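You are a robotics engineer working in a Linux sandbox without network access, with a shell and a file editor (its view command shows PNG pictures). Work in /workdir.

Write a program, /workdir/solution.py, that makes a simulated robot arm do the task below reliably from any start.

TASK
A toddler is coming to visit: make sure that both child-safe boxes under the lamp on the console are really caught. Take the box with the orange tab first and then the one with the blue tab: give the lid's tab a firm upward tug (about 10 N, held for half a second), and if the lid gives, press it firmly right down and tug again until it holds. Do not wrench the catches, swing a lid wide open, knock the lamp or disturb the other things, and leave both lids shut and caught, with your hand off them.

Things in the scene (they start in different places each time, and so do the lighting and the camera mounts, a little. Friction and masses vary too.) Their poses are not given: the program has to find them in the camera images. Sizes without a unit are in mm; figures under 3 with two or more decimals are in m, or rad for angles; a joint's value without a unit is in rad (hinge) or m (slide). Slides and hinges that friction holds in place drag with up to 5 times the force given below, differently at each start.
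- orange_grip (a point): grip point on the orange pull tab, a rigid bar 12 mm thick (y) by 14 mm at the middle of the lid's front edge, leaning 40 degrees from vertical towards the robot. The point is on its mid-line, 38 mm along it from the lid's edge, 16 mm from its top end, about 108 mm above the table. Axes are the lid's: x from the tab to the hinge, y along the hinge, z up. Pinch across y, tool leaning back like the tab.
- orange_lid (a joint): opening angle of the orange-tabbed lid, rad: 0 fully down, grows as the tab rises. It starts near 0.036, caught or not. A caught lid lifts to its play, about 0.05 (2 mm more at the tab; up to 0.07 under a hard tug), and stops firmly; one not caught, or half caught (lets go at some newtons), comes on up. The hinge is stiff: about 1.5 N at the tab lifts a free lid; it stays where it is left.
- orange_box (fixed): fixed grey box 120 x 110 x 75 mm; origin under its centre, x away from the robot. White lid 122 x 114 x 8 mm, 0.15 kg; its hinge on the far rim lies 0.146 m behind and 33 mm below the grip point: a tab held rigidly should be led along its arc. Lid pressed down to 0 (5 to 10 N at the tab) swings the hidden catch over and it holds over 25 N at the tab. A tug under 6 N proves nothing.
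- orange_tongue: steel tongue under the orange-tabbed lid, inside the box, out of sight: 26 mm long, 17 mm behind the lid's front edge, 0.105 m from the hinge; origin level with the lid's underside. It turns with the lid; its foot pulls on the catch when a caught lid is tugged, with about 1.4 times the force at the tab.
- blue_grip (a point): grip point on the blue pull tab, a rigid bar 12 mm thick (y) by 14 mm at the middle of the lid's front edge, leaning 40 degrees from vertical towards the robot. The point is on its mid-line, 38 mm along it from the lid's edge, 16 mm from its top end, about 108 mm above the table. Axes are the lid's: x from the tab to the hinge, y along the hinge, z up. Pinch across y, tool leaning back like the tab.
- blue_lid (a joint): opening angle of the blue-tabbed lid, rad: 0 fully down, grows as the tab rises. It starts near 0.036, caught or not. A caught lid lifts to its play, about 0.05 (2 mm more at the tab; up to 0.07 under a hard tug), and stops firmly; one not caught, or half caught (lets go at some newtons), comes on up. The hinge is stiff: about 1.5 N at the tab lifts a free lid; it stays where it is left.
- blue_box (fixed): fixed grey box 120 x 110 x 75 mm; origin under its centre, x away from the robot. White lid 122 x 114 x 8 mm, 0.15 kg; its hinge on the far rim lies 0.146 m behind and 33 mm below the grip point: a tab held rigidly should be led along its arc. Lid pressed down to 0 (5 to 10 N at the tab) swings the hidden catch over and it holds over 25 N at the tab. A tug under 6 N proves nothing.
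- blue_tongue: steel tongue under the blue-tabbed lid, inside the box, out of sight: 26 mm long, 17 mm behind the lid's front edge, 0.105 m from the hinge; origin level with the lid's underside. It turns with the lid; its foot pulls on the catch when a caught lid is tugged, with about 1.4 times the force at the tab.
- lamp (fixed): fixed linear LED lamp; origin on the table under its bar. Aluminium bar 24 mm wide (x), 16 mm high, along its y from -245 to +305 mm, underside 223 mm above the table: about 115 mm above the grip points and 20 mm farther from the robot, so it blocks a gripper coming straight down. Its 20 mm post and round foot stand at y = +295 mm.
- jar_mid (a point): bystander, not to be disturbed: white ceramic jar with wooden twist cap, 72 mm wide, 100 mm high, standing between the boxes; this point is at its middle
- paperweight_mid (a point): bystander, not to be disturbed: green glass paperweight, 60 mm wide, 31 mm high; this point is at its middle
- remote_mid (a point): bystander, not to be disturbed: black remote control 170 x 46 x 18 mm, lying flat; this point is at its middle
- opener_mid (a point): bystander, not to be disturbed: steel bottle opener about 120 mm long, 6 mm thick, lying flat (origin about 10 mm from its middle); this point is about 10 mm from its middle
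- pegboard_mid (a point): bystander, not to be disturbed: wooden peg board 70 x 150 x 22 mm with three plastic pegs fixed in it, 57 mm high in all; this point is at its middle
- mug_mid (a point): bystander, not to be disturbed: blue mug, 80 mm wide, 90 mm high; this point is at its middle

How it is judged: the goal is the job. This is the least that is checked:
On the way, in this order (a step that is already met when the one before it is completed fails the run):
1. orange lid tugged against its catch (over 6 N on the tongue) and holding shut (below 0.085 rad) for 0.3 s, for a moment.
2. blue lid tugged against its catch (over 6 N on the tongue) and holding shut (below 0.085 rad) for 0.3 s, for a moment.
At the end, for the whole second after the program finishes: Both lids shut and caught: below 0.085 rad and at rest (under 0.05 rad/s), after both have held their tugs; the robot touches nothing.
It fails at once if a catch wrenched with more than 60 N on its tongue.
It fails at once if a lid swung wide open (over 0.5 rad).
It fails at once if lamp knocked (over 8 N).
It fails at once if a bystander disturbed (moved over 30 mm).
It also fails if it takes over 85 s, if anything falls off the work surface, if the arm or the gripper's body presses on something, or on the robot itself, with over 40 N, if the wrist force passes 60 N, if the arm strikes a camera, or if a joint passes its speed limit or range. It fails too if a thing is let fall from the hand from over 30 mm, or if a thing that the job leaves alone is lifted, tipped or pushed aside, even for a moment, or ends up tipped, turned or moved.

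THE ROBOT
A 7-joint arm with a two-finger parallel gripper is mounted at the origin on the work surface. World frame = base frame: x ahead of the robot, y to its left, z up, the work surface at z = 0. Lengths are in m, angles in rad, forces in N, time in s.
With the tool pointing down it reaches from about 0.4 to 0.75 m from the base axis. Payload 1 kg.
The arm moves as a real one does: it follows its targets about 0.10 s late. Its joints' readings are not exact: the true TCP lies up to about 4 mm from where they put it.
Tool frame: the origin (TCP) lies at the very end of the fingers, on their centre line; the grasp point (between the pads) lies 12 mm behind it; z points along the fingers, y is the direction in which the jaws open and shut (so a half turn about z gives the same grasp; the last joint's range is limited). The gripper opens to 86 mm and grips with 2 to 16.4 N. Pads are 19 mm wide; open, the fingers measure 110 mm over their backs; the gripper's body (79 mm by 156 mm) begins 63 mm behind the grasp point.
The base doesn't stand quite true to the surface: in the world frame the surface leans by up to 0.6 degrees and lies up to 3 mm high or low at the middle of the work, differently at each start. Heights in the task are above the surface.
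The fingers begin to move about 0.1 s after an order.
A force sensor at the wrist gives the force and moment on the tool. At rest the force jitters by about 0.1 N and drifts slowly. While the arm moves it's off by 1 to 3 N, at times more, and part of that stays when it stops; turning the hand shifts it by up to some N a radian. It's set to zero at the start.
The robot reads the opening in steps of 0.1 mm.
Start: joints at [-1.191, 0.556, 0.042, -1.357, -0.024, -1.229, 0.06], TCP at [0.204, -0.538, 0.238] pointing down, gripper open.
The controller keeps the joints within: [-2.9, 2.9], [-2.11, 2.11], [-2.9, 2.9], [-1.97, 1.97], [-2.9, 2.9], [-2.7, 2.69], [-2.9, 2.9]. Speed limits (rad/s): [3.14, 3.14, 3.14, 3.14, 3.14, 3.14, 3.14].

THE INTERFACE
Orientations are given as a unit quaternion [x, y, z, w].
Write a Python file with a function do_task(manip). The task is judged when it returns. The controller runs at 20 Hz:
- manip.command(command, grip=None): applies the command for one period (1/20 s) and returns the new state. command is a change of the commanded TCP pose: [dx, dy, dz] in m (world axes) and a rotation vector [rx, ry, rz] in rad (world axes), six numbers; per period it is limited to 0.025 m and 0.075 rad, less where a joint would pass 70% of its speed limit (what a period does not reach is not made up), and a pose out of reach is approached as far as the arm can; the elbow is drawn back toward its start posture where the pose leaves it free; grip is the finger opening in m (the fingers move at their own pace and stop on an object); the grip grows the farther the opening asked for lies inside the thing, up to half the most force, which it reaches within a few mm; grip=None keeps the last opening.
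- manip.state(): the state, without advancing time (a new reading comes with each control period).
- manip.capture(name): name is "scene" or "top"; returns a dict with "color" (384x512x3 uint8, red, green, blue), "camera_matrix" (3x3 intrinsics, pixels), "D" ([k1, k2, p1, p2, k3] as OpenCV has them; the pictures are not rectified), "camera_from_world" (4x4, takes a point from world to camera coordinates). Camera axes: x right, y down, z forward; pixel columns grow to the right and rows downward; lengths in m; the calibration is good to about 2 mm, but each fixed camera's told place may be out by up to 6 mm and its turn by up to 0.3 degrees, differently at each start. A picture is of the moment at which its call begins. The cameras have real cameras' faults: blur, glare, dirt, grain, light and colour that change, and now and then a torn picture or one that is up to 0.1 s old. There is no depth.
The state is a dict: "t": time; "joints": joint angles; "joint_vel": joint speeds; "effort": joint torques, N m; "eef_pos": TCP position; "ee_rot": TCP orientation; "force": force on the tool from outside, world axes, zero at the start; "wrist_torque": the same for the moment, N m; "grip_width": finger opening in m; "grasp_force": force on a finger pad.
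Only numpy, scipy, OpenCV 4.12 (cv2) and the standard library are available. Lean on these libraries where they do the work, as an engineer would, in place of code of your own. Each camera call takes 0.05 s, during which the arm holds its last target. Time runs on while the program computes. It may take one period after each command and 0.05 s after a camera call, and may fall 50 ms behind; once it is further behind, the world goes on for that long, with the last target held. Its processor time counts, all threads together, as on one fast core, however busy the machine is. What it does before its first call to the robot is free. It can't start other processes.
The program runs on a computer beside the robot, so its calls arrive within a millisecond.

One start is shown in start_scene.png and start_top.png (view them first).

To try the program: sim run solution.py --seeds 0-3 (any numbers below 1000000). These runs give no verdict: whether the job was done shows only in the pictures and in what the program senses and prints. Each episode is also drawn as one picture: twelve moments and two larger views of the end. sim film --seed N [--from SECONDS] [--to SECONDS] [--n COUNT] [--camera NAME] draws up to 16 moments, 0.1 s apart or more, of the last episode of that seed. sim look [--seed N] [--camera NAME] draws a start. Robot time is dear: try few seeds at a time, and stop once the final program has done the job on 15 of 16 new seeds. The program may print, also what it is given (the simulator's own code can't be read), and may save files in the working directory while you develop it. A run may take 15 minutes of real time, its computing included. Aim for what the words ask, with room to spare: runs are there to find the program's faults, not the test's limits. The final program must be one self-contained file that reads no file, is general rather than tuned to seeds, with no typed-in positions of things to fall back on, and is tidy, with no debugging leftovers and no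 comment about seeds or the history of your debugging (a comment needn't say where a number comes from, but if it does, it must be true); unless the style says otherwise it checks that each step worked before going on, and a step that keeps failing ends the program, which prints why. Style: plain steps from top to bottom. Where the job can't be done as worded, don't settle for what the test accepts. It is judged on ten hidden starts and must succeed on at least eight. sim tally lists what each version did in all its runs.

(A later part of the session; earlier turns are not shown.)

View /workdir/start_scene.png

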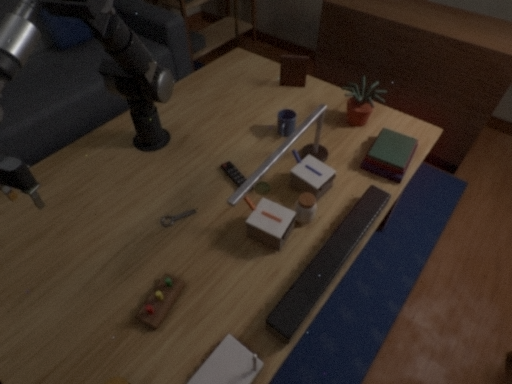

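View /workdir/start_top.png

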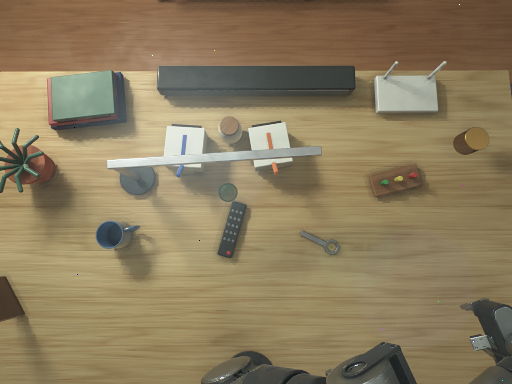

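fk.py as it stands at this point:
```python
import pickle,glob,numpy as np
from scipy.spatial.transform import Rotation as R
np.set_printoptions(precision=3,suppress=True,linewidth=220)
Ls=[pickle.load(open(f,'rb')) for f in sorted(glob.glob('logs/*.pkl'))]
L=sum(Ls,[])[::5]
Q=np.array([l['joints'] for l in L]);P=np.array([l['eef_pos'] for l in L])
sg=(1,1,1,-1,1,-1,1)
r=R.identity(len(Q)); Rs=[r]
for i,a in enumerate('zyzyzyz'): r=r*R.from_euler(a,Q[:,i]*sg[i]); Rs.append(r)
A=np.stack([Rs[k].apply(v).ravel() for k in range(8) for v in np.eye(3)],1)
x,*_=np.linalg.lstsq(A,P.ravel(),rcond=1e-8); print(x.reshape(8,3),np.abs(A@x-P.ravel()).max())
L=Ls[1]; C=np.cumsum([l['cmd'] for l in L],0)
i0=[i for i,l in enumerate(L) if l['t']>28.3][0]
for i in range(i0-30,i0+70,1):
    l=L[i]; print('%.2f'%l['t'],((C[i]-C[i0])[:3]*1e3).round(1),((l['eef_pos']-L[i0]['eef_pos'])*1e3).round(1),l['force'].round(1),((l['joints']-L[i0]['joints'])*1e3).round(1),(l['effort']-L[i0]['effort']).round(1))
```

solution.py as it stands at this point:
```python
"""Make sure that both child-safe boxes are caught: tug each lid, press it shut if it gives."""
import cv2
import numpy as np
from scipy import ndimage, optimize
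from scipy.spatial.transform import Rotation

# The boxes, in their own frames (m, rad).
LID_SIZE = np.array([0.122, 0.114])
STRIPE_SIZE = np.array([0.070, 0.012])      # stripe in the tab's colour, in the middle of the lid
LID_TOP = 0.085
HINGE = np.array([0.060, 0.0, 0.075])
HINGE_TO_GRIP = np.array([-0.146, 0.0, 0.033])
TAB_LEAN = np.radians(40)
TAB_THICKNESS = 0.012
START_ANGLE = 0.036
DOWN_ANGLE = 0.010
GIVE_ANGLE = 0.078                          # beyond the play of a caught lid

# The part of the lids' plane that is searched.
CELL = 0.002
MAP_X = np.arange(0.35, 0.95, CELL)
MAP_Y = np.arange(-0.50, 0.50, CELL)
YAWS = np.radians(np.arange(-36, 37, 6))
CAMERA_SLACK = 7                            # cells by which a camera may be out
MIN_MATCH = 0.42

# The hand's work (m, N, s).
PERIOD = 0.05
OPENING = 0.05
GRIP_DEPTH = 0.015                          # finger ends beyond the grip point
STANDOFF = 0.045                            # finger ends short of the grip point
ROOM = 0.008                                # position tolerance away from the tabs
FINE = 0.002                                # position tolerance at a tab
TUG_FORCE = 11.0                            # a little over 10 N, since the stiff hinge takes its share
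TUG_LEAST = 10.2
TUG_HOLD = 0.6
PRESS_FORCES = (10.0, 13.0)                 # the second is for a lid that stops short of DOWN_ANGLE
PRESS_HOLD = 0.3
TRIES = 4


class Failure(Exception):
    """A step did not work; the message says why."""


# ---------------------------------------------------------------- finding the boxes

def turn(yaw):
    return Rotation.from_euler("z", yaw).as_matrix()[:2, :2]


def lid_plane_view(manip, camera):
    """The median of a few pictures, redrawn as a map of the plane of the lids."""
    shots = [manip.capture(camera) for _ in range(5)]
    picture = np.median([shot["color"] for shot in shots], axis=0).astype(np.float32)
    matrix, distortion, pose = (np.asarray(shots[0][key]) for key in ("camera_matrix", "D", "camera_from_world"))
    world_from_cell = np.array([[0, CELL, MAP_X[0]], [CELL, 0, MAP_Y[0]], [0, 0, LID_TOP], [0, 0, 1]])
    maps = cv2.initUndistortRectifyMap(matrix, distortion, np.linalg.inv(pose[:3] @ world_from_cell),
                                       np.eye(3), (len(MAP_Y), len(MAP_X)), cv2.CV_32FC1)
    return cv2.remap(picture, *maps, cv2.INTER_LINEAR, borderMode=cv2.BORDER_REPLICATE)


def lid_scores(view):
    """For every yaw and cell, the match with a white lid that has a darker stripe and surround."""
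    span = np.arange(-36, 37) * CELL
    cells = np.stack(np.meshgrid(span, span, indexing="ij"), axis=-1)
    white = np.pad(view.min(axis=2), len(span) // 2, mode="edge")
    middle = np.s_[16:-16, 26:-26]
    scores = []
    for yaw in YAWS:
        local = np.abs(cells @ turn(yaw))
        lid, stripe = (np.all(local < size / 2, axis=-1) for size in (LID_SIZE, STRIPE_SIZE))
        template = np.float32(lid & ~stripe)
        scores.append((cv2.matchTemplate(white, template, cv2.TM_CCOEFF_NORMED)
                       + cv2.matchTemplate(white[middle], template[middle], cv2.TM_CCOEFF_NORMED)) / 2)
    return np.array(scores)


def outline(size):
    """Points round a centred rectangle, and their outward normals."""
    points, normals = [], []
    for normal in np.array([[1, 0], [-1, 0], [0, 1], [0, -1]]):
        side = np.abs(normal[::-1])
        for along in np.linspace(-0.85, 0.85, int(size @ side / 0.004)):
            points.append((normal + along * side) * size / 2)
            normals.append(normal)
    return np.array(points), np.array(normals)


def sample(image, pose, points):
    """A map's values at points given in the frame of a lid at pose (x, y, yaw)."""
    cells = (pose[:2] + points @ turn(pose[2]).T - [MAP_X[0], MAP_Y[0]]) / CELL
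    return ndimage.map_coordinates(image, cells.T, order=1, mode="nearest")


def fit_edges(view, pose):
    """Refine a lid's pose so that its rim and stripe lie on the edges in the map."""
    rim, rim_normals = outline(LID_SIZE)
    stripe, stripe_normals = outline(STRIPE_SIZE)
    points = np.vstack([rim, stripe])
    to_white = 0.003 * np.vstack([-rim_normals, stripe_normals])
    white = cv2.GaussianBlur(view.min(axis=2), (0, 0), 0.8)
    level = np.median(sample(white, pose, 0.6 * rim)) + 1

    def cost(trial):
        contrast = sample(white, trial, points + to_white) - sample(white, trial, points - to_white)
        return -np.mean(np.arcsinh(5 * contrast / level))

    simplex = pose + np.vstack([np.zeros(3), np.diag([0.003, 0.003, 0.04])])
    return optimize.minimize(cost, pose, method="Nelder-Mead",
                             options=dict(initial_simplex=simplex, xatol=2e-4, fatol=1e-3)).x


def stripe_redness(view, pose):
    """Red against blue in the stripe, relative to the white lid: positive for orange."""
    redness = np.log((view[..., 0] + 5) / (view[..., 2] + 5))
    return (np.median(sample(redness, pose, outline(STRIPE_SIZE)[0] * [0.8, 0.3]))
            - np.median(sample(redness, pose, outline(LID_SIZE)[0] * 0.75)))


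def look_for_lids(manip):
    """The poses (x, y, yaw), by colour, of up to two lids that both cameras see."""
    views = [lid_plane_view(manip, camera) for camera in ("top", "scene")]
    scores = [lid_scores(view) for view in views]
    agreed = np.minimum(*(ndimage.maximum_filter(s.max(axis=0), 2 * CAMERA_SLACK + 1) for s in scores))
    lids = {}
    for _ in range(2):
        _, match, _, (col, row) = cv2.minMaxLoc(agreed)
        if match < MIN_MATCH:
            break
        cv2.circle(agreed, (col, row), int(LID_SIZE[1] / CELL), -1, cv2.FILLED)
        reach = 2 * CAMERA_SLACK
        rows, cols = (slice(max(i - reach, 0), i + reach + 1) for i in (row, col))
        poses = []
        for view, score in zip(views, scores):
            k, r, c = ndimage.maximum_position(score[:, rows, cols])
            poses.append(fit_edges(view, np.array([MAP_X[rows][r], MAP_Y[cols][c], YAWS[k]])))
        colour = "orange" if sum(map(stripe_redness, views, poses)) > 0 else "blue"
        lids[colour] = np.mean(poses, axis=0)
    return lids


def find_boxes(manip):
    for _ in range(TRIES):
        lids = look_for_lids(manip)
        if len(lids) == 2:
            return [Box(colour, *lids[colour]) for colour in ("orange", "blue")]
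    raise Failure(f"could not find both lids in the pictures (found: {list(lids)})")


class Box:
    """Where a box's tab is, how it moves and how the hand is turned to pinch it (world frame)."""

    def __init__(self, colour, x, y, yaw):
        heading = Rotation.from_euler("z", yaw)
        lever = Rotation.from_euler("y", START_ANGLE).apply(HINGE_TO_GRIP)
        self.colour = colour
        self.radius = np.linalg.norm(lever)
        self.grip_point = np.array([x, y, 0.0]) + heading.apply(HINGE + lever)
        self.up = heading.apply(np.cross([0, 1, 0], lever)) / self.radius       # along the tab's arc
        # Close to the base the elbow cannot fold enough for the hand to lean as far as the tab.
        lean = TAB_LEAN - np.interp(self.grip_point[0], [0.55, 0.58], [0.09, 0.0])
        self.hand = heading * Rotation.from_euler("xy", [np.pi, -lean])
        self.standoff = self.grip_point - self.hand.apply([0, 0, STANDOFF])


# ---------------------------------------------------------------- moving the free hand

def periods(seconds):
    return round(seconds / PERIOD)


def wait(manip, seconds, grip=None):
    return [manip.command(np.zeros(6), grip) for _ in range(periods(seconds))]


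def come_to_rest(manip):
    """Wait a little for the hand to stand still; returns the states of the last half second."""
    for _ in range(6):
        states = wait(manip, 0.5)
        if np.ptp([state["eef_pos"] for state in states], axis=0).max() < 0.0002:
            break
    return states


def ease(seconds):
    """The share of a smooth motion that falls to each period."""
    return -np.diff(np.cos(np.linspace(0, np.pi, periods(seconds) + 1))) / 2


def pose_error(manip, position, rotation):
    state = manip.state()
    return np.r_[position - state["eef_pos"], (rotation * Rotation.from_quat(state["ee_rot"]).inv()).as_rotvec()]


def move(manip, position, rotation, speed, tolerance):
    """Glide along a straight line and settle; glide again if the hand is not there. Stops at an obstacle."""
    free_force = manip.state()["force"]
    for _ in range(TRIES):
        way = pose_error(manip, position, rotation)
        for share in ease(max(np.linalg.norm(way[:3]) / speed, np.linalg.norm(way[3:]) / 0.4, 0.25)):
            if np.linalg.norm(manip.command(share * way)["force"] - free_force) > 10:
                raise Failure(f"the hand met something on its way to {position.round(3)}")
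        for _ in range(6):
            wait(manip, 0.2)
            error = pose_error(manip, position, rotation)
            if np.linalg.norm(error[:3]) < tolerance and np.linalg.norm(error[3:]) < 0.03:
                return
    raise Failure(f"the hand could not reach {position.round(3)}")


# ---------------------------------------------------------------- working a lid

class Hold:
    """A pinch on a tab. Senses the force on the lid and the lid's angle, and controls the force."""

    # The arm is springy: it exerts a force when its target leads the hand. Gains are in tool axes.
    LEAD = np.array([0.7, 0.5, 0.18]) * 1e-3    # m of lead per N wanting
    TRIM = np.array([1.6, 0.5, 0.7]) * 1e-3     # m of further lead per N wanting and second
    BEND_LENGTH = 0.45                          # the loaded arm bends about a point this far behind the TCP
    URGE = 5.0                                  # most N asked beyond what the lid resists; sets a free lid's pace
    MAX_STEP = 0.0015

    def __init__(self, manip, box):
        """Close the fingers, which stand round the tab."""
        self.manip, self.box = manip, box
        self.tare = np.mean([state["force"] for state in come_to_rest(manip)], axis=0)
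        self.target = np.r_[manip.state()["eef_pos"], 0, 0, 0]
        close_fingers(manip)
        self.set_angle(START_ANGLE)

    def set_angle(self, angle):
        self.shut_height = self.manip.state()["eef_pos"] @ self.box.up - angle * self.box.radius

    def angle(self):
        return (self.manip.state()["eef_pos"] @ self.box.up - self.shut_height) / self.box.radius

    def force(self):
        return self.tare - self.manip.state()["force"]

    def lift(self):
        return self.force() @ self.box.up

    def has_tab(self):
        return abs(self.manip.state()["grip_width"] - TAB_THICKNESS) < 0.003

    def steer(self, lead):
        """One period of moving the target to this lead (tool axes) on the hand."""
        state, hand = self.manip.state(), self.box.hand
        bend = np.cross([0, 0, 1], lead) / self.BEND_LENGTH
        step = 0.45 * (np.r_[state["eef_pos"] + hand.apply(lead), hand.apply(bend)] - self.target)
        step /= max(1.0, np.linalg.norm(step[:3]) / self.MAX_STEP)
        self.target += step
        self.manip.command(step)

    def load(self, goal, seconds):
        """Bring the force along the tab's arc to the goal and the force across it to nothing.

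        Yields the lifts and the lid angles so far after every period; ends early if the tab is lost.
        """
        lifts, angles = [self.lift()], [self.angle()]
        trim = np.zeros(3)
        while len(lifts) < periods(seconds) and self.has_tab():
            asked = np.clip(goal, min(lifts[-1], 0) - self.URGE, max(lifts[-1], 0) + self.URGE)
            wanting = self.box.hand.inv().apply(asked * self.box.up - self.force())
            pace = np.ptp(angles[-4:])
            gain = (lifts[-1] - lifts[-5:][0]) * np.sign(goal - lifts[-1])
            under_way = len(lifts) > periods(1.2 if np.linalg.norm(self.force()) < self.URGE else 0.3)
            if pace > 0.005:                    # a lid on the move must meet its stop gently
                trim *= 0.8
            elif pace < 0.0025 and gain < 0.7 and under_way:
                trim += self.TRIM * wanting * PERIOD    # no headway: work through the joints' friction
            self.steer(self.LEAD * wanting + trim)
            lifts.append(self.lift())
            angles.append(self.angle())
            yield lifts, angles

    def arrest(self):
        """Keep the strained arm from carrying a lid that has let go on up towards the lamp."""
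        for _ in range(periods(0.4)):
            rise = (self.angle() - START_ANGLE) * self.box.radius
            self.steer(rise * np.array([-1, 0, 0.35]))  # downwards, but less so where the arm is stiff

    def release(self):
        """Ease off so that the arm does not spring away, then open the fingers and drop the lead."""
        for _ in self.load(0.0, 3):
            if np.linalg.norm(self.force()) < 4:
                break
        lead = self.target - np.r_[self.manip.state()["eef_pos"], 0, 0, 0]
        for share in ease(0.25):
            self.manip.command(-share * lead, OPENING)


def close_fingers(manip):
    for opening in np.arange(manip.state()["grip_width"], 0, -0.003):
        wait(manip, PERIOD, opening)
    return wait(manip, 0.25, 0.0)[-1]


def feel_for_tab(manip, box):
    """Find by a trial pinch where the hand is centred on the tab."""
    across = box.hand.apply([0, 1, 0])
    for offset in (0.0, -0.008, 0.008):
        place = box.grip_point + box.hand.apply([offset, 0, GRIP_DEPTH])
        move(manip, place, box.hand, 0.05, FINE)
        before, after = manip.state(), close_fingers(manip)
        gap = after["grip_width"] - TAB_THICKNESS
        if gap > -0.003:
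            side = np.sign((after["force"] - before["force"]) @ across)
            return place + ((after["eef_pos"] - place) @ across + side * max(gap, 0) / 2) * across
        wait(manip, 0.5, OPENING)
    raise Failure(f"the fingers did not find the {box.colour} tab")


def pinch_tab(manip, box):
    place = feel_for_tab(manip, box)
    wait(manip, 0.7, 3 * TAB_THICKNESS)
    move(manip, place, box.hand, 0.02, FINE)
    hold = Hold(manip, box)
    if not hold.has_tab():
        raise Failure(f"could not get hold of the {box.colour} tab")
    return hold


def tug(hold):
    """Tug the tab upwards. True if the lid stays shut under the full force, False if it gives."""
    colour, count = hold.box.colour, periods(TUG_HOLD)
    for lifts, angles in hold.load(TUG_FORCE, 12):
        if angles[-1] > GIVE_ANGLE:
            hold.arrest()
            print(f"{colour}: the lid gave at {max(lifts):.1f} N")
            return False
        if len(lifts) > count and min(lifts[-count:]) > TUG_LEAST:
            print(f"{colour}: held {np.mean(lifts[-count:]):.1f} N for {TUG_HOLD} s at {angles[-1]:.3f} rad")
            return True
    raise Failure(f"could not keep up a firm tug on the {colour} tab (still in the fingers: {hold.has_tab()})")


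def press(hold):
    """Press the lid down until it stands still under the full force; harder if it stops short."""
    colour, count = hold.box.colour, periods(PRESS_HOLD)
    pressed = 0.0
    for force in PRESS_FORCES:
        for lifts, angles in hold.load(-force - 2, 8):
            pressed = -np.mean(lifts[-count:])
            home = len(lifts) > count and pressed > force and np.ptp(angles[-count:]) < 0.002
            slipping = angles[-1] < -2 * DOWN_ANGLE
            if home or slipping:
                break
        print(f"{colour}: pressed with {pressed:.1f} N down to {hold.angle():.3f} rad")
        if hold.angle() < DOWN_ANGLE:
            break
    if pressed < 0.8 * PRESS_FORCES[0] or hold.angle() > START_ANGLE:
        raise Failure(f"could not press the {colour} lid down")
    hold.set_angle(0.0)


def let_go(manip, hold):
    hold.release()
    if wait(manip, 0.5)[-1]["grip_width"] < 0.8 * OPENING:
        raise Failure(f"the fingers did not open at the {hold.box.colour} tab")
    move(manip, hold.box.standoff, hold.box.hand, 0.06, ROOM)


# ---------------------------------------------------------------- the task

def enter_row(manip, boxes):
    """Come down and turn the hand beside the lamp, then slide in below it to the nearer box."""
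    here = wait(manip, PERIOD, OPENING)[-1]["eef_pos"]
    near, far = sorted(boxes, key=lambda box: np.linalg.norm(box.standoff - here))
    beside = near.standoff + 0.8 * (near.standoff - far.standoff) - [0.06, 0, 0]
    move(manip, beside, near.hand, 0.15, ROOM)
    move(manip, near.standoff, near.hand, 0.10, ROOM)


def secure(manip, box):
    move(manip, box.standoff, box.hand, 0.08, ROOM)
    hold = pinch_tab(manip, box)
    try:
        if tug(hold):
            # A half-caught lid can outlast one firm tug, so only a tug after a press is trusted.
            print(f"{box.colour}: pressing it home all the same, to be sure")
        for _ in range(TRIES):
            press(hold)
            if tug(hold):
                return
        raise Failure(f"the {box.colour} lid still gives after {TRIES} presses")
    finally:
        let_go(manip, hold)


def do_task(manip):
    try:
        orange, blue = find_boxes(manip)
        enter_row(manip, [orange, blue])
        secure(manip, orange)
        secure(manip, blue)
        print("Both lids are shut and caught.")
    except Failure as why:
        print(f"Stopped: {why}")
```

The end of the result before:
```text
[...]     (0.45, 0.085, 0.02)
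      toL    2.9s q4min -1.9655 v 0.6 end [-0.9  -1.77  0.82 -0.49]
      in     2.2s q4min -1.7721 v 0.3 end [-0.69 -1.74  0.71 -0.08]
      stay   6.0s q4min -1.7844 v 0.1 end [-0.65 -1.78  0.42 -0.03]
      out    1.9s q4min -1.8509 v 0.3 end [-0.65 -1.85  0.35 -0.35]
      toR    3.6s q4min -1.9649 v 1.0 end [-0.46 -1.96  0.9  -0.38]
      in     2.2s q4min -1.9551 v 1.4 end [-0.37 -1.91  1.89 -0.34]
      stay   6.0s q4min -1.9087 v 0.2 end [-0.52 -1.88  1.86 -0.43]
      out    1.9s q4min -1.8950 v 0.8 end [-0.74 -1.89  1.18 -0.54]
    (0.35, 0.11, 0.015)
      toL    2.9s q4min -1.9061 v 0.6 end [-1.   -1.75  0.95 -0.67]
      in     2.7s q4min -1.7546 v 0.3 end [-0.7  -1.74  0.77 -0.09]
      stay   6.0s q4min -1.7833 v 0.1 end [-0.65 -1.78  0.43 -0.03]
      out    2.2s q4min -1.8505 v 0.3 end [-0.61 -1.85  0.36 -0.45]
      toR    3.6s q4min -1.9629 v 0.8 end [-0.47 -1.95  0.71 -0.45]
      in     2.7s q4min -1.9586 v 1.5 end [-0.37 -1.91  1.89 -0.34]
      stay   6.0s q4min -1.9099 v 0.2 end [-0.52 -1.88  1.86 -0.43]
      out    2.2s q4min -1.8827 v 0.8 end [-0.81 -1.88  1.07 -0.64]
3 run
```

```bash
cd /workdir; python3 - <<'E'
s=open('e3.py').read()
s=s[:s.index("    def porch(")]+'''    def upright(b): return b.hand*Rotation.from_euler('y',-.25)
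    def visit(b,T,v):
        if b is right:
            move(m,np.r_[v[0],b.standoff[1:]],upright(b),.12,ROOM); m.rep('A')
            move(m,np.r_[v[1],b.standoff[1:]],b.hand,.03,ROOM); m.rep('B')
        move(m,b.standoff,b.hand,.08,ROOM); m.rep('so')
        move(m,b.grip_point+b.hand.apply([0,0,.015]),b.hand,.05,.004); m.rep('in')
        for i in range(T*20): m.command([0,0,1e-4*(-1)**i,0,0,0])
        m.rep('stay'); move(m,b.standoff-[.04,0,0],upright(b),.06,ROOM); m.rep('out')
    v=(.48,.52)
    visit(right,6,v); visit(left,6,v); visit(right,12,v)
'''
open('e3.py','w').write(s)
E
sim run e3.py --seeds 5,8,21 | grep -v drawn
```

```text
seed 5: stopped at 12.57 s: the program stopped with an error, or used up its computing time (12.57 s, 0.17 s of it while the program computed)
  peaks (forces smoothed over 0.04 s; joint_speed as a share of its limit): {'wrist_N': 0.63, 'joint_speed': 0.6}
  printed:
    Traceback (most recent call last):
      File "/workdir/e3.py", line 421, in do_task
        visit(right,6,v); visit(left,6,v); visit(right,12,v)
        ~~~~~^^^^^^^^^^^
      File "/workdir/e3.py", line 415, in visit
        move(m,np.r_[v[1],b.standoff[1:]],b.hand,.03,ROOM); m.rep('B')
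        ~~~~^^^^^^^^^^^^^^^^^^^^^^^^^^^^^^^^^^^^^^^^^^^^^^
      File "/workdir/e3.py", line 209, in move
        raise Failure(f"the hand could not reach {position.round(3)}")
    program.Failure: the hand could not reach [ 0.52  -0.07   0.148]
    [ 0.624 -0.075  0.113] [ 0.25 -0.04  0.97] [0.641 0.168 0.113]
      A      4.8s q4min -1.9659 v 1.1 end [-0.68 -1.97  0.97 -0.41]
seed 8: ran (50.64 s, 0.19 s of it while the program computed)
  peaks (forces smoothed over 0.04 s; joint_speed as a share of its limit): {'wrist_N': 0.87, 'joint_speed': 0.61}
  printed:
    [ 0.615 -0.067  0.113] [0.26 0.   0.97] [0.604 0.178 0.113]
      A      4.8s q4min -1.9660 v 1.1 end [-0.62 -1.97  1.01 -0.46]
      B      1.6s q4min -1.9674 v 1.8 end [-1.33 -1.97  1.96 -1.15]
      so     1.0s q4min -1.9674 v 0.3 end [-1.31 -1.82  1.96 -1.1 ]
      in     1.4s q4min -1.8164 v 0.2 end [-1.12 -1.74  1.98 -0.94]
      stay   6.0s q4min -1.7838 v 0.2 end [-0.65 -1.78  1.83 -0.54]
      out    1.7s q4min -1.7848 v 0.8 end [-0.79 -1.76  1.12 -0.64]
      so     3.3s q4min -1.8427 v 0.3 end [-0.66 -1.81  1.3  -0.15]
      in     1.4s q4min -1.8073 v 0.4 end [-0.35 -1.78  1.28  0.02]
      stay   6.0s q4min -1.8019 v 0.1 end [-0.35 -1.8   0.91  0.04]
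      out    1.7s q4min -1.8021 v 0.5 end [-0.7  -1.75  0.68 -0.44]
      A      2.3s q4min -1.9633 v 1.0 end [-0.63 -1.96  1.02 -0.47]
      B      1.6s q4min -1.9670 v 1.8 end [-1.33 -1.97  1.96 -1.15]
      so     1.0s q4min -1.9672 v 0.3 end [-1.3  -1.82  1.96 -1.09]
      in     1.4s q4min -1.8165 v 0.2 end [-1.12 -1.74  1.98 -0.94]
      stay   12.0s q4min -1.7999 v 0.2 end [-0.55 -1.8   1.81 -0.47]
      out    1.7s q4min -1.8004 v 0.9 end [-0.75 -1.77  1.07 -0.61]
seed 21: ran (53.25 s, 0.2 s of it while the program computed)
  peaks (forces smoothed over 0.04 s; joint_speed as a share of its limit): {'wrist_N': 2.34, 'joint_speed': 0.6}
  printed:
    [ 0.63  -0.114  0.113] [ 0.25 -0.02  0.97] [0.66  0.159 0.113]
      A      6.0s q4min -1.9662 v 1.0 end [-0.53 -1.97  0.91 -0.42]
      B      1.6s q4min -1.9660 v 1.8 end [-1.32 -1.96  1.97 -1.14]
      so     1.2s q4min -1.9619 v 0.3 end [-1.27 -1.76  1.93 -1.03]
      in     1.5s q4min -1.7625 v 0.3 end [-0.94 -1.69  1.88 -0.74]
      stay   6.0s q4min -1.7547 v 0.2 end [-0.42 -1.75  1.73 -0.37]
      out    1.7s q4min -1.7558 v 1.0 end [-0.63 -1.73  0.93 -0.55]
      so     3.8s q4min -1.7754 v 0.5 end [-0.8  -1.62  0.54 -0.24]
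      in     1.4s q4min -1.6279 v 0.2 end [-0.65 -1.59  0.33 -0.14]
      stay   6.0s q4min -1.6357 v 0.1 end [-0.61 -1.64  0.07 -0.11]
      out    1.7s q4min -1.6670 v 0.4 end [-0.43 -1.67 -0.01 -0.46]
      A      2.7s q4min -1.9657 v 1.8 end [-0.52 -1.97  0.9  -0.42]
      B      1.5s q4min -1.9657 v 1.7 end [-1.32 -1.96  1.97 -1.14]
      so     1.2s q4min -1.9656 v 0.3 end [-1.26 -1.76  1.92 -1.02]
      in     1.4s q4min -1.7584 v 0.3 end [-0.93 -1.69  1.88 -0.74]
      stay   12.0s q4min -1.7666 v 0.2 end [-0.36 -1.77  1.72 -0.33]
      out    1.7s q4min -1.7671 v 1.0 end [-0.61 -1.73  0.91 -0.54]
3 run
```

```bash
cd /workdir; python3 - <<'E'
s=open('solution.py').read()
def rep(a,b):
    global s
    assert s.count(a)==1,a
    s=s.replace(a,b)
rep('''ROOM = 0.008 ''','''TRAVEL_LEAN = 0.45                          # rad; between the boxes the hand is held more upright
TRAVEL_X = 0.50                             # it travels this far ahead of the base
SWING_X = 0.555                             # and leans back within this, where the elbow has to swing out
ROOM = 0.008 ''')
rep('''        self.standoff = self.grip_point - self.hand.apply([0, 0, STANDOFF])
''','''        self.standoff = self.grip_point - self.hand.apply([0, 0, STANDOFF])
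        self.travel_hand = heading * Rotation.from_euler("xy", [np.pi, -TRAVEL_LEAN])
        self.travel_point = np.r_[min(TRAVEL_X, self.standoff[0] - 0.02), self.standoff[1:]]
''')
rep("    move(manip, hold.box.standoff, hold.box.hand, 0.06, ROOM)","    move(manip, hold.box.travel_point, hold.box.travel_hand, 0.07, ROOM)")
a=s.index("def enter_row"); b=s.index("    hold = pinch_tab(manip, box)\n    try")
s=s[:a]+'''def approach(manip, box):
    """Travel in front of the lamp, then lean the hand back like the tab and bring it in below the lamp."""
    wait(manip, PERIOD, OPENING)
    move(manip, box.travel_point, box.travel_hand, 0.10, ROOM)
    if box.grip_point[1] < 0:
        # On this side the leaning hand would line up with the forearm and jam the elbow against its stop,
        # unless the elbow swings out first.
        move(manip, np.r_[min(SWING_X, box.standoff[0]), box.standoff[1:]], box.hand, 0.03, ROOM)
    move(manip, box.standoff, box.hand, 0.06, ROOM)


def secure(manip, box):
    approach(manip, box)
'''+s[b:]
rep("        enter_row(manip, [orange, blue])\n","")
open('solution.py','w').write(s)
w=open('wrap.txt').read()
w=w.replace("'moveF","'q4min %.4f'%J[:,3].min(),'inhold %.3f'%min([0]+[l['joints'][3] for l in m.log if l['ph'] in('tug','press')]),'moveF")
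open('wrap.txt','w').write(w)
E
cat solution.py wrap.txt > dev.py; sim run dev.py --seeds 2,5,8,11,15,21 | grep -E "seed .*:|peaks|log|Both|Stop" | grep -v drawn
```

```text
seed 2: ran (56.18 s, 0.23 s of it while the program computed)
  peaks (forces smoothed over 0.04 s; joint_speed as a share of its limit): {'wrist_N': 12.31, 'joint_speed': 0.48}
    Both lids are shut and caught.
    log 1799218294557305162 maxq [1.19 0.93 1.1  1.96 1.97 1.23 1.76] q4min -1.9647 inhold -1.843 moveF 3.3
seed 5: ran (60.92 s, 0.17 s of it while the program computed)
  peaks (forces smoothed over 0.04 s; joint_speed as a share of its limit): {'wrist_N': 13.52, 'joint_speed': 0.39}
    Both lids are shut and caught.
    log 1799218297322876090 maxq [1.19 0.97 1.1  1.97 1.89 1.23 1.69] q4min -1.9657 inhold -1.781 moveF 3.4
seed 8: ran (58.99 s, 0.19 s of it while the program computed)
  peaks (forces smoothed over 0.04 s; joint_speed as a share of its limit): {'wrist_N': 12.76, 'joint_speed': 0.35}
    Both lids are shut and caught.
    log 1799218295510654404 maxq [1.19 0.84 1.12 1.97 1.85 1.23 1.86] q4min -1.9662 inhold -1.823 moveF 3.7
seed 11: ran (57.68 s, 0.18 s of it while the program computed)
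  peaks (forces smoothed over 0.04 s; joint_speed as a share of its limit): {'wrist_N': 12.69, 'joint_speed': 0.38}
    Both lids are shut and caught.
    log 1799218295961671966 maxq [1.19 0.95 1.05 1.97 1.91 1.23 1.88] q4min -1.9655 inhold -1.889 moveF 3.2
seed 15: ran (59.53 s, 0.18 s of it while the program computed)
  peaks (forces smoothed over 0.04 s; joint_speed as a share of its limit): {'wrist_N': 11.22, 'joint_speed': 0.39}
    Both lids are shut and caught.
    log 1799218326434628642 maxq [1.19 0.95 1.08 1.97 1.86 1.23 1.86] q4min -1.9660 inhold -1.820 moveF 2.6
seed 21: ran (61.6 s, 0.2 s of it while the program computed)
  peaks (forces smoothed over 0.04 s; joint_speed as a share of its limit): {'wrist_N': 11.22, 'joint_speed': 0.39}
    Both lids are shut and caught.
    log 1799218329146823532 maxq [1.19 0.99 1.09 1.97 1.77 1.23 1.8 ] q4min -1.9657 inhold -1.776 moveF 3.5
```

```bash
cd /workdir; cat > clear.py <<'E'
import pickle,glob,sys,numpy as np,cv2
import solution as S
from scipy.spatial.transform import Rotation as R
class M:
    def __init__(s,d): s.d=d; s.i=0
    def capture(s,n): s.i+=1; return s.d[n][s.i%5]
for f in sorted(glob.glob('logs/*.pkl'))[-int(sys.argv[1]):]:
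    L=pickle.load(open(f,'rb')); m=M(pickle.load(open(f.replace('logs','data'),'rb'))); S.LID_TOP=.085; B=S.find_boxes(m)
    S.LID_TOP=.235; v=S.lid_plane_view(m,'top'); g=np.abs(cv2.Sobel(v,-1,0,1)).sum(2)
    mid=(B[0].grip_point+B[1].grip_point)/2; ys=np.linspace(-.22,.27,80); best=(-1e9,)
    for x in mid[0]+np.arange(-.01,.05,.001):
        for a in np.arange(-.2,.2,.01):
            p=np.array([x,mid[1],a]); s=np.sqrt(S.sample(g,p,np.r_[np.c_[ys*0+.013,ys],np.c_[ys*0-.014,ys]])).mean()
            if s>best[0]: best=(s,p)
    p=best[1]; ys=np.linspace(-.245,.305,110); P=np.c_[p[:2]+np.c_[ys*0-.012,ys]@S.turn(p[2]).T,ys*0+.223]; d=[]
    for l in L:
        q=R.from_quat(l['ee_rot']).inv().apply(P-l['eef_pos']); d.append(np.linalg.norm(np.maximum(abs(q-[0,0,-.175])-[.0395,.078,.1],0),axis=1).min())
    i=np.argmin(d); E=np.array([l['eef_pos'] for l in L]); T=E[E[:,0]<.53]
    print('orange y %.2f lamp clearance %.0f mm in %s; travel z %.3f..%.3f, max y %.2f, min r %.2f'%(B[0].grip_point[1],d[i]*1e3,L[i]['ph'],T[:,2].min(),T[:,2].max(),T[:,1].max(),np.hypot(*T[:,:2].T).min()))
np.set_printoptions(precision=2,suppress=True,linewidth=200)
for l in L[:260:15]: print('%.1f'%l['t'],l['eef_pos'],l['joints'])
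E
python3 clear.py 6; sim film --seed 21 --from 3 --to 33 --n 12 --camera scene
```

```text
orange y -0.14 lamp clearance 25 mm in tug; travel z 0.132..0.236, max y 0.11, min r 0.49
orange y 0.18 lamp clearance 21 mm in tug; travel z 0.136..0.238, max y 0.18, min r 0.40
orange y 0.13 lamp clearance 20 mm in tug; travel z 0.125..0.237, max y 0.14, min r 0.40
orange y 0.17 lamp clearance 27 mm in press; travel z 0.138..0.238, max y 0.17, min r 0.40
orange y 0.16 lamp clearance 24 mm in tug; travel z 0.135..0.238, max y 0.17, min r 0.40
orange y 0.16 lamp clearance 25 mm in tug; travel z 0.139..0.237, max y 0.17, min r 0.40
0.8 [ 0.2  -0.53  0.23] [-1.19  0.57  0.04 -1.37 -0.02 -1.23  0.06]
1.5 [ 0.21 -0.52  0.24] [-1.17  0.53  0.04 -1.4  -0.02 -1.2   0.06]
2.2 [ 0.23 -0.48  0.23] [-1.11  0.45  0.02 -1.55  0.   -1.1   0.04]
3.0 [ 0.26 -0.41  0.22] [-0.98  0.34  0.01 -1.75  0.03 -0.96  0.04]
3.8 [ 0.3  -0.32  0.21] [-0.72  0.24 -0.07 -1.94  0.07 -0.81  0.08]
4.5 [ 0.34 -0.21  0.2 ] [ 0.07  0.36 -0.69 -1.97  0.39 -0.69 -0.07]
5.2 [ 0.39 -0.1   0.19] [ 0.61  0.6  -1.06 -1.97  0.81 -0.69 -0.27]
6.0 [ 0.43 -0.01  0.18] [ 0.88  0.71 -1.09 -1.95  0.9  -0.63 -0.18]
6.8 [0.46 0.08 0.17] [ 1.04  0.81 -1.07 -1.87  0.92 -0.59 -0.09]
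7.5 [0.49 0.13 0.16] [ 1.11  0.88 -1.06 -1.8   0.92 -0.58 -0.03]
8.2 [0.5  0.16 0.16] [ 1.13  0.89 -1.02 -1.76  0.86 -0.55  0.05]
9.0 [0.5  0.16 0.16] [ 1.13  0.86 -0.97 -1.77  0.78 -0.52  0.11]
9.8 [0.5  0.16 0.16] [ 1.11  0.84 -0.93 -1.78  0.73 -0.5   0.16]
10.5 [0.51 0.17 0.15] [ 1.08  0.83 -0.88 -1.77  0.68 -0.48  0.2 ]
11.2 [0.57 0.17 0.15] [ 1.02  0.87 -0.83 -1.71  0.6  -0.36  0.27]
12.0 [0.62 0.17 0.15] [ 0.96  0.93 -0.77 -1.65  0.47 -0.24  0.4 ]
12.8 [0.64 0.17 0.15] [ 0.93  0.93 -0.74 -1.65  0.35 -0.2   0.51]
13.5 [0.66 0.16 0.11] [ 0.84  0.98 -0.65 -1.62  0.27 -0.14  0.57]
picture: /workdir/pics/part_0_21.png
```

View /workdir/pics/part_0_21.png

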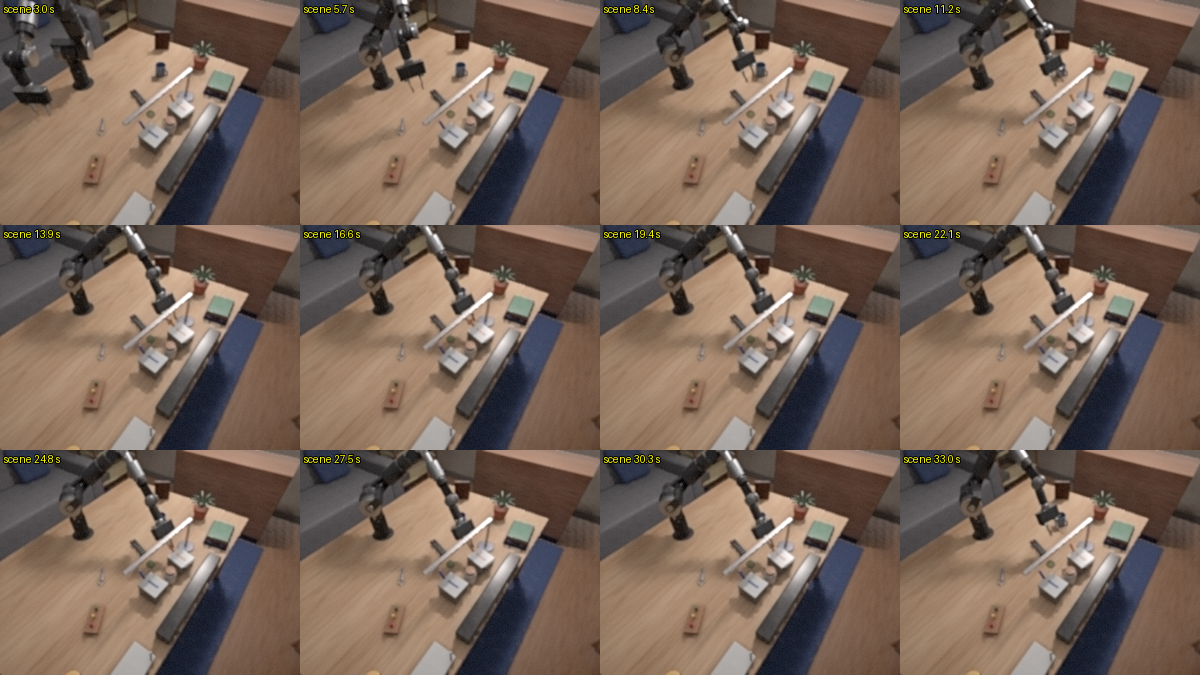

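```bash
cd /workdir; python3 - <<'E'
s=open('solution.py').read()
def rep(a,b):
    global s
    assert s.count(a)==1,a
    s=s.replace(a,b)
rep('''        secure(manip, orange)
''','''        nearer = min(orange, blue, key=lambda box: np.linalg.norm(box.travel_point - manip.state()["eef_pos"]))
        move(manip, nearer.travel_point, nearer.travel_hand, 0.12, ROOM)    # keeps the hand wide of the base
        secure(manip, orange)
''')
rep('"""Make sure that both child-safe boxes are caught: tug each lid, press it shut if it gives."""','"""Make sure that both child-safe boxes are caught: tug each lid, press it home and tug until it holds."""')
open('solution.py','w').write(s)
E
sim run solution.py --seeds 100-107 | tee f1.txt | grep -v -e drawn -e "all the same"
```

```text
seed 100: ran (58.53 s, 0.17 s of it while the program computed)
  peaks (forces smoothed over 0.04 s; joint_speed as a share of its limit): {'wrist_N': 11.75, 'joint_speed': 0.41}
  printed:
    orange: the lid gave at 4.9 N
    orange: pressed with 10.0 N down to 0.000 rad
    orange: held 11.1 N for 0.6 s at 0.057 rad
    blue: held 11.0 N for 0.6 s at 0.053 rad
    blue: pressed with 10.1 N down to -0.002 rad
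    blue: held 11.2 N for 0.6 s at 0.056 rad
    Both lids are shut and caught.
seed 101: ran (57.85 s, 0.2 s of it while the program computed)
  peaks (forces smoothed over 0.04 s; joint_speed as a share of its limit): {'wrist_N': 14.8, 'joint_speed': 0.27}
  printed:
    orange: the lid gave at 9.5 N
    orange: pressed with 10.2 N down to -0.002 rad
    orange: held 11.2 N for 0.6 s at 0.055 rad
    blue: the lid gave at 14.7 N
    blue: pressed with 11.7 N down to -0.002 rad
    blue: held 12.1 N for 0.6 s at 0.058 rad
    Both lids are shut and caught.
seed 102: ran (57.74 s, 0.19 s of it while the program computed)
  peaks (forces smoothed over 0.04 s; joint_speed as a share of its limit): {'wrist_N': 11.93, 'joint_speed': 0.29}
  printed:
    orange: held 11.6 N for 0.6 s at 0.052 rad
    orange: pressed with 10.1 N down to -0.000 rad
    orange: held 10.9 N for 0.6 s at 0.056 rad
    blue: held 11.0 N for 0.6 s at 0.054 rad
    blue: pressed with 10.3 N down to 0.001 rad
    blue: held 11.8 N for 0.6 s at 0.057 rad
    Both lids are shut and caught.
seed 103: ran (52.74 s, 0.19 s of it while the program computed)
  peaks (forces smoothed over 0.04 s; joint_speed as a share of its limit): {'wrist_N': 13.14, 'joint_speed': 0.57}
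  printed:
    orange: held 11.8 N for 0.6 s at 0.052 rad
    orange: pressed with 10.0 N down to -0.002 rad
    orange: held 10.9 N for 0.6 s at 0.056 rad
    blue: held 11.1 N for 0.6 s at 0.053 rad
    blue: pressed with 10.1 N down to -0.000 rad
    blue: held 10.6 N for 0.6 s at 0.056 rad
    Both lids are shut and caught.
seed 104: ran (61.23 s, 0.17 s of it while the program computed)
  peaks (forces smoothed over 0.04 s; joint_speed as a share of its limit): {'wrist_N': 11.7, 'joint_speed': 0.34}
  printed:
    orange: the lid gave at 3.3 N
    orange: pressed with 10.1 N down to -0.013 rad
    orange: held 10.7 N for 0.6 s at 0.056 rad
    blue: the lid gave at 6.5 N
    blue: pressed with 10.1 N down to -0.000 rad
    blue: held 11.0 N for 0.6 s at 0.057 rad
    Both lids are shut and caught.
seed 105: ran (54.73 s, 0.18 s of it while the program computed)
  peaks (forces smoothed over 0.04 s; joint_speed as a share of its limit): {'wrist_N': 12.57, 'joint_speed': 0.3}
  printed:
    orange: the lid gave at 5.8 N
    orange: pressed with 10.0 N down to -0.010 rad
    orange: held 11.0 N for 0.6 s at 0.055 rad
    blue: held 12.0 N for 0.6 s at 0.054 rad
    blue: pressed with 10.0 N down to 0.002 rad
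    blue: held 11.3 N for 0.6 s at 0.055 rad
    Both lids are shut and caught.
seed 106: ran (63.14 s, 0.19 s of it while the program computed)
  peaks (forces smoothed over 0.04 s; joint_speed as a share of its limit): {'wrist_N': 15.1, 'joint_speed': 0.29}
  printed:
    orange: the lid gave at 4.7 N
    orange: pressed with 10.2 N down to -0.001 rad
    orange: held 10.8 N for 0.6 s at 0.057 rad
    blue: held 11.1 N for 0.6 s at 0.053 rad
    blue: pressed with 10.3 N down to 0.004 rad
    blue: held 10.9 N for 0.6 s at 0.053 rad
    Both lids are shut and caught.
seed 107: ran (52.02 s, 0.22 s of it while the program computed)
  peaks (forces smoothed over 0.04 s; joint_speed as a share of its limit): {'wrist_N': 15.88, 'joint_speed': 0.24}
  printed:
    orange: the lid gave at 3.9 N
    orange: pressed with 10.1 N down to 0.006 rad
    orange: held 12.1 N for 0.6 s at 0.056 rad
    blue: held 11.3 N for 0.6 s at 0.056 rad
    blue: pressed with 10.3 N down to 0.007 rad
    blue: held 10.9 N for 0.6 s at 0.058 rad
    Both lids are shut and caught.
8 run
```

```bash
cd /workdir; sim run solution.py --seeds 108-115 | tee f2.txt | grep -v -e drawn -e "all the same"; sim tally | tail -8
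python3 - <<'E'
import re,cv2,numpy as np
fs=re.findall(r'picture: (\S+)',open('f1.txt').read()+open('f2.txt').read()); T=[]
for f in fs:
    im=cv2.imread(f); T.append(np.hstack([im[:225,75:275],im[225:450,75:275],im[450:675,975:1175]]))
cv2.imwrite('r.png',np.vstack([np.hstack((T+[T[0]*0]*2)[i:i+3]) for i in range(0,18,3)])); print(fs[-1])
E
```

View /workdir/r.png

```text
seed 108: ran (56.24 s, 0.19 s of it while the program computed)
  peaks (forces smoothed over 0.04 s; joint_speed as a share of its limit): {'wrist_N': 12.28, 'joint_speed': 0.27}
  printed:
    orange: the lid gave at 4.5 N
    orange: pressed with 10.0 N down to -0.011 rad
    orange: held 11.6 N for 0.6 s at 0.056 rad
    blue: the lid gave at 6.7 N
    blue: pressed with 10.2 N down to -0.000 rad
    blue: held 11.5 N for 0.6 s at 0.056 rad
    Both lids are shut and caught.
seed 109: ran (59.55 s, 0.2 s of it while the program computed)
  peaks (forces smoothed over 0.04 s; joint_speed as a share of its limit): {'wrist_N': 11.8, 'joint_speed': 0.32}
  printed:
    orange: the lid gave at 4.1 N
    orange: pressed with 10.2 N down to -0.003 rad
    orange: held 10.7 N for 0.6 s at 0.056 rad
    blue: held 10.9 N for 0.6 s at 0.053 rad
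    blue: pressed with 10.0 N down to 0.000 rad
    blue: held 11.0 N for 0.6 s at 0.055 rad
    Both lids are shut and caught.
seed 110: ran (57.81 s, 0.21 s of it while the program computed)
  peaks (forces smoothed over 0.04 s; joint_speed as a share of its limit): {'wrist_N': 14.67, 'joint_speed': 0.3}
  printed:
    orange: the lid gave at 6.8 N
    orange: pressed with 10.1 N down to -0.002 rad
    orange: held 11.5 N for 0.6 s at 0.057 rad
    blue: held 10.9 N for 0.6 s at 0.046 rad
    blue: pressed with 10.0 N down to -0.008 rad
    blue: held 10.8 N for 0.6 s at 0.057 rad
    Both lids are shut and caught.
seed 111: ran (51.4 s, 0.2 s of it while the program computed)
  peaks (forces smoothed over 0.04 s; joint_speed as a share of its limit): {'wrist_N': 13.23, 'joint_speed': 0.51}
  printed:
    orange: held 11.4 N for 0.6 s at 0.052 rad
    orange: pressed with 10.0 N down to -0.001 rad
    orange: held 10.7 N for 0.6 s at 0.055 rad
    blue: the lid gave at 4.5 N
    blue: pressed with 10.1 N down to -0.000 rad
    blue: held 10.8 N for 0.6 s at 0.055 rad
    Both lids are shut and caught.
seed 112: ran (55.67 s, 0.17 s of it while the program computed)
  peaks (forces smoothed over 0.04 s; joint_speed as a share of its limit): {'wrist_N': 12.23, 'joint_speed': 0.4}
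  printed:
    orange: held 11.7 N for 0.6 s at 0.052 rad
    orange: pressed with 10.2 N down to -0.002 rad
    orange: held 11.6 N for 0.6 s at 0.056 rad
    blue: the lid gave at 6.7 N
    blue: pressed with 10.1 N down to 0.001 rad
    blue: held 11.0 N for 0.6 s at 0.055 rad
    Both lids are shut and caught.
seed 113: ran (54.44 s, 0.19 s of it while the program computed)
  peaks (forces smoothed over 0.04 s; joint_speed as a share of its limit): {'wrist_N': 12.17, 'joint_speed': 0.67}
  printed:
    orange: the lid gave at 4.7 N
    orange: pressed with 10.1 N down to -0.003 rad
    orange: held 10.7 N for 0.6 s at 0.055 rad
    blue: the lid gave at 5.7 N
    blue: pressed with 10.0 N down to -0.003 rad
    blue: held 11.4 N for 0.6 s at 0.055 rad
    Both lids are shut and caught.
seed 114: ran (60.03 s, 0.17 s of it while the program computed)
  peaks (forces smoothed over 0.04 s; joint_speed as a share of its limit): {'wrist_N': 17.03, 'joint_speed': 0.39}
  printed:
    orange: the lid gave at 5.3 N
    orange: pressed with 10.0 N down to -0.004 rad
    orange: held 11.5 N for 0.6 s at 0.057 rad
    blue: the lid gave at 5.7 N
    blue: pressed with 11.1 N down to -0.007 rad
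    blue: held 12.2 N for 0.6 s at 0.058 rad
    Both lids are shut and caught.
seed 115: ran (54.06 s, 0.21 s of it while the program computed)
  peaks (forces smoothed over 0.04 s; joint_speed as a share of its limit): {'wrist_N': 16.46, 'joint_speed': 0.27}
  printed:
    orange: held 11.1 N for 0.6 s at 0.051 rad
    orange: pressed with 10.4 N down to -0.001 rad
    orange: held 11.5 N for 0.6 s at 0.056 rad
    blue: the lid gave at 3.4 N
    blue: pressed with 10.0 N down to 0.001 rad
    blue: held 10.8 N for 0.6 s at 0.063 rad
    Both lids are shut and caught.
8 run
version 12, dev.py: 4 runs, on seeds 4,11-13; peak wrist force 16 N, highest fall 0 mm, largest shift of a thing to be left alone 0 mm
version 13, dev.py: 3 runs, on seeds 5,20-21; peak wrist force 15 N, highest fall 0 mm, largest shift of a thing to be left alone 0 mm
version 14, dev.py: 2 runs, on seeds 5,21; peak wrist force 16 N, highest fall 0 mm, largest shift of a thing to be left alone 0 mm
version 15, e3.py: 2 runs, on seeds 5,21; peak wrist force 2 N, highest fall 0 mm, largest shift of a thing to be left alone 0 mm
version 16, e3.py: 3 runs, on seeds 5,8,11; peak wrist force 1 N, highest fall 0 mm, largest shift of a thing to be left alone 0 mm
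version 17, e3.py: 3 runs, on seeds 5,8,21; peak wrist force 2 N, highest fall 0 mm, largest shift of a thing to be left alone 0 mm
version 18, dev.py: 6 runs, on seeds 2,5,8,11,15,21; peak wrist force 14 N, highest fall 0 mm, largest shift of a thing to be left alone 0 mm
version 19, solution.py as it stands: 16 runs, on seeds 100-115; peak wrist force 17 N, highest fall 0 mm, largest shift of a thing to be left alone 0 mm
/workdir/pics/film_88_115.png
```

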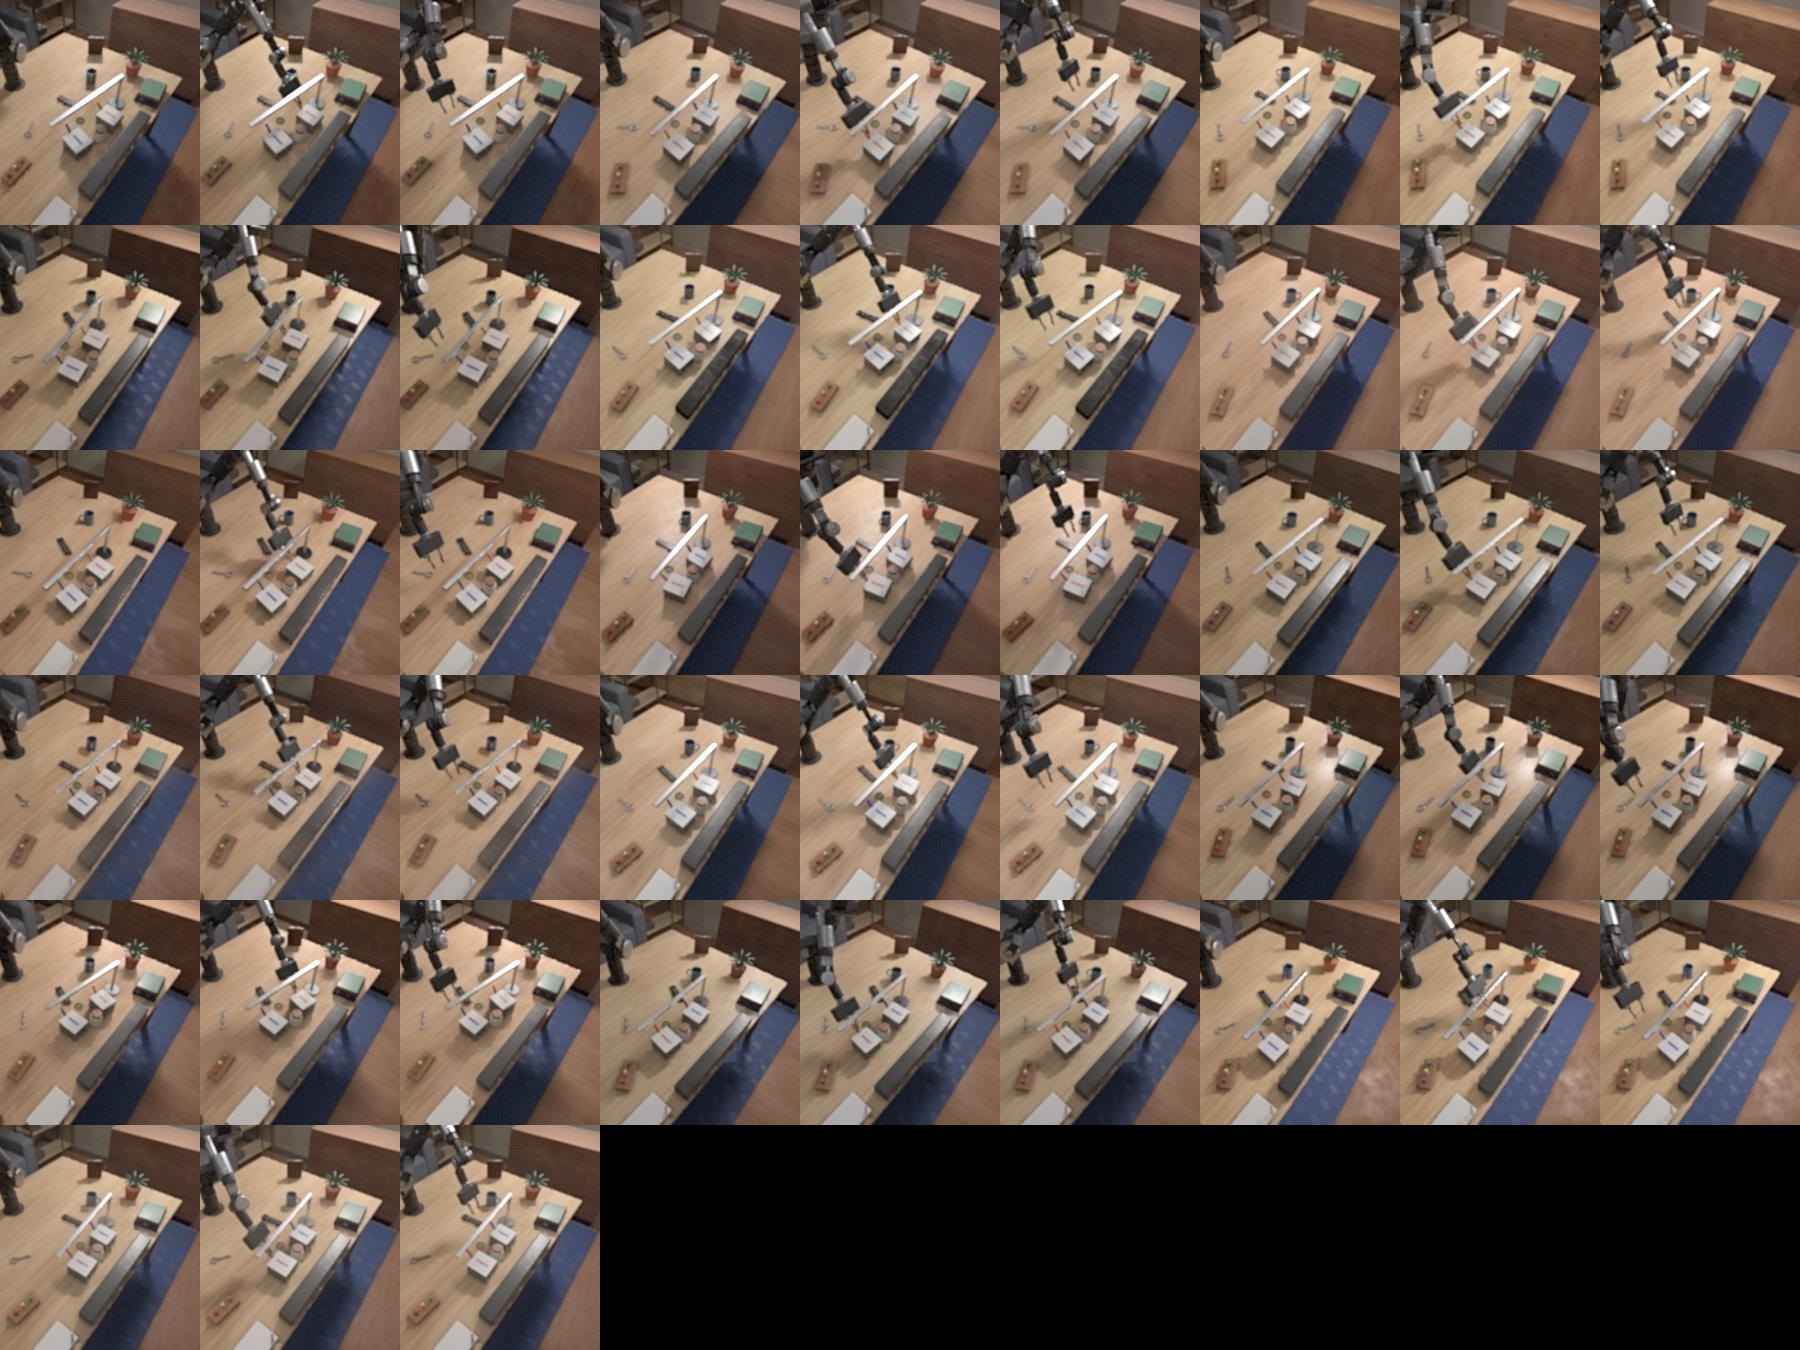

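```bash
cd /workdir; sim tally | cut -c1-190; cat f1.txt f2.txt | grep -c gave; mkdir -p scratch; for f in *.py *.txt r.png r2.png m_*.png data logs; do [ "$f" = solution.py ] || mv "$f" scratch/; done; grep -nE "open\(|pickle|seed" solution.py; wc -l solution.py; ls
```

```text
versions 1-7: 30 runs
version 8, e2.py: 2 runs, on seeds 3-4; peak wrist force 16 N, highest fall 0 mm, largest shift of a thing to be left alone 0 mm
version 9, dev.py: 6 runs, on seeds 2,4-8; peak wrist force 18 N, highest fall 0 mm, largest shift of a thing to be left alone 0 mm
version 10, dev.py: 5 runs, on seeds 2,4-5,7-8; peak wrist force 16 N, highest fall 0 mm, largest shift of a thing to be left alone 0 mm
version 11, dev.py: 6 runs, on seeds 5,9,11-13,15; peak wrist force 19 N, highest fall 0 mm, largest shift of a thing to be left alone 0 mm
version 12, dev.py: 4 runs, on seeds 4,11-13; peak wrist force 16 N, highest fall 0 mm, largest shift of a thing to be left alone 0 mm
version 13, dev.py: 3 runs, on seeds 5,20-21; peak wrist force 15 N, highest fall 0 mm, largest shift of a thing to be left alone 0 mm
version 14, dev.py: 2 runs, on seeds 5,21; peak wrist force 16 N, highest fall 0 mm, largest shift of a thing to be left alone 0 mm
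version 15, e3.py: 2 runs, on seeds 5,21; peak wrist force 2 N, highest fall 0 mm, largest shift of a thing to be left alone 0 mm
version 16, e3.py: 3 runs, on seeds 5,8,11; peak wrist force 1 N, highest fall 0 mm, largest shift of a thing to be left alone 0 mm
version 17, e3.py: 3 runs, on seeds 5,8,21; peak wrist force 2 N, highest fall 0 mm, largest shift of a thing to be left alone 0 mm
version 18, dev.py: 6 runs, on seeds 2,5,8,11,15,21; peak wrist force 14 N, highest fall 0 mm, largest shift of a thing to be left alone 0 mm
version 19, solution.py as it stands: 16 runs, on seeds 100-115; peak wrist force 17 N, highest fall 0 mm, largest shift of a thing to be left alone 0 mm
19
408 solution.py
pics
scratch
solution.py
start_scene.png
start_top.png
```

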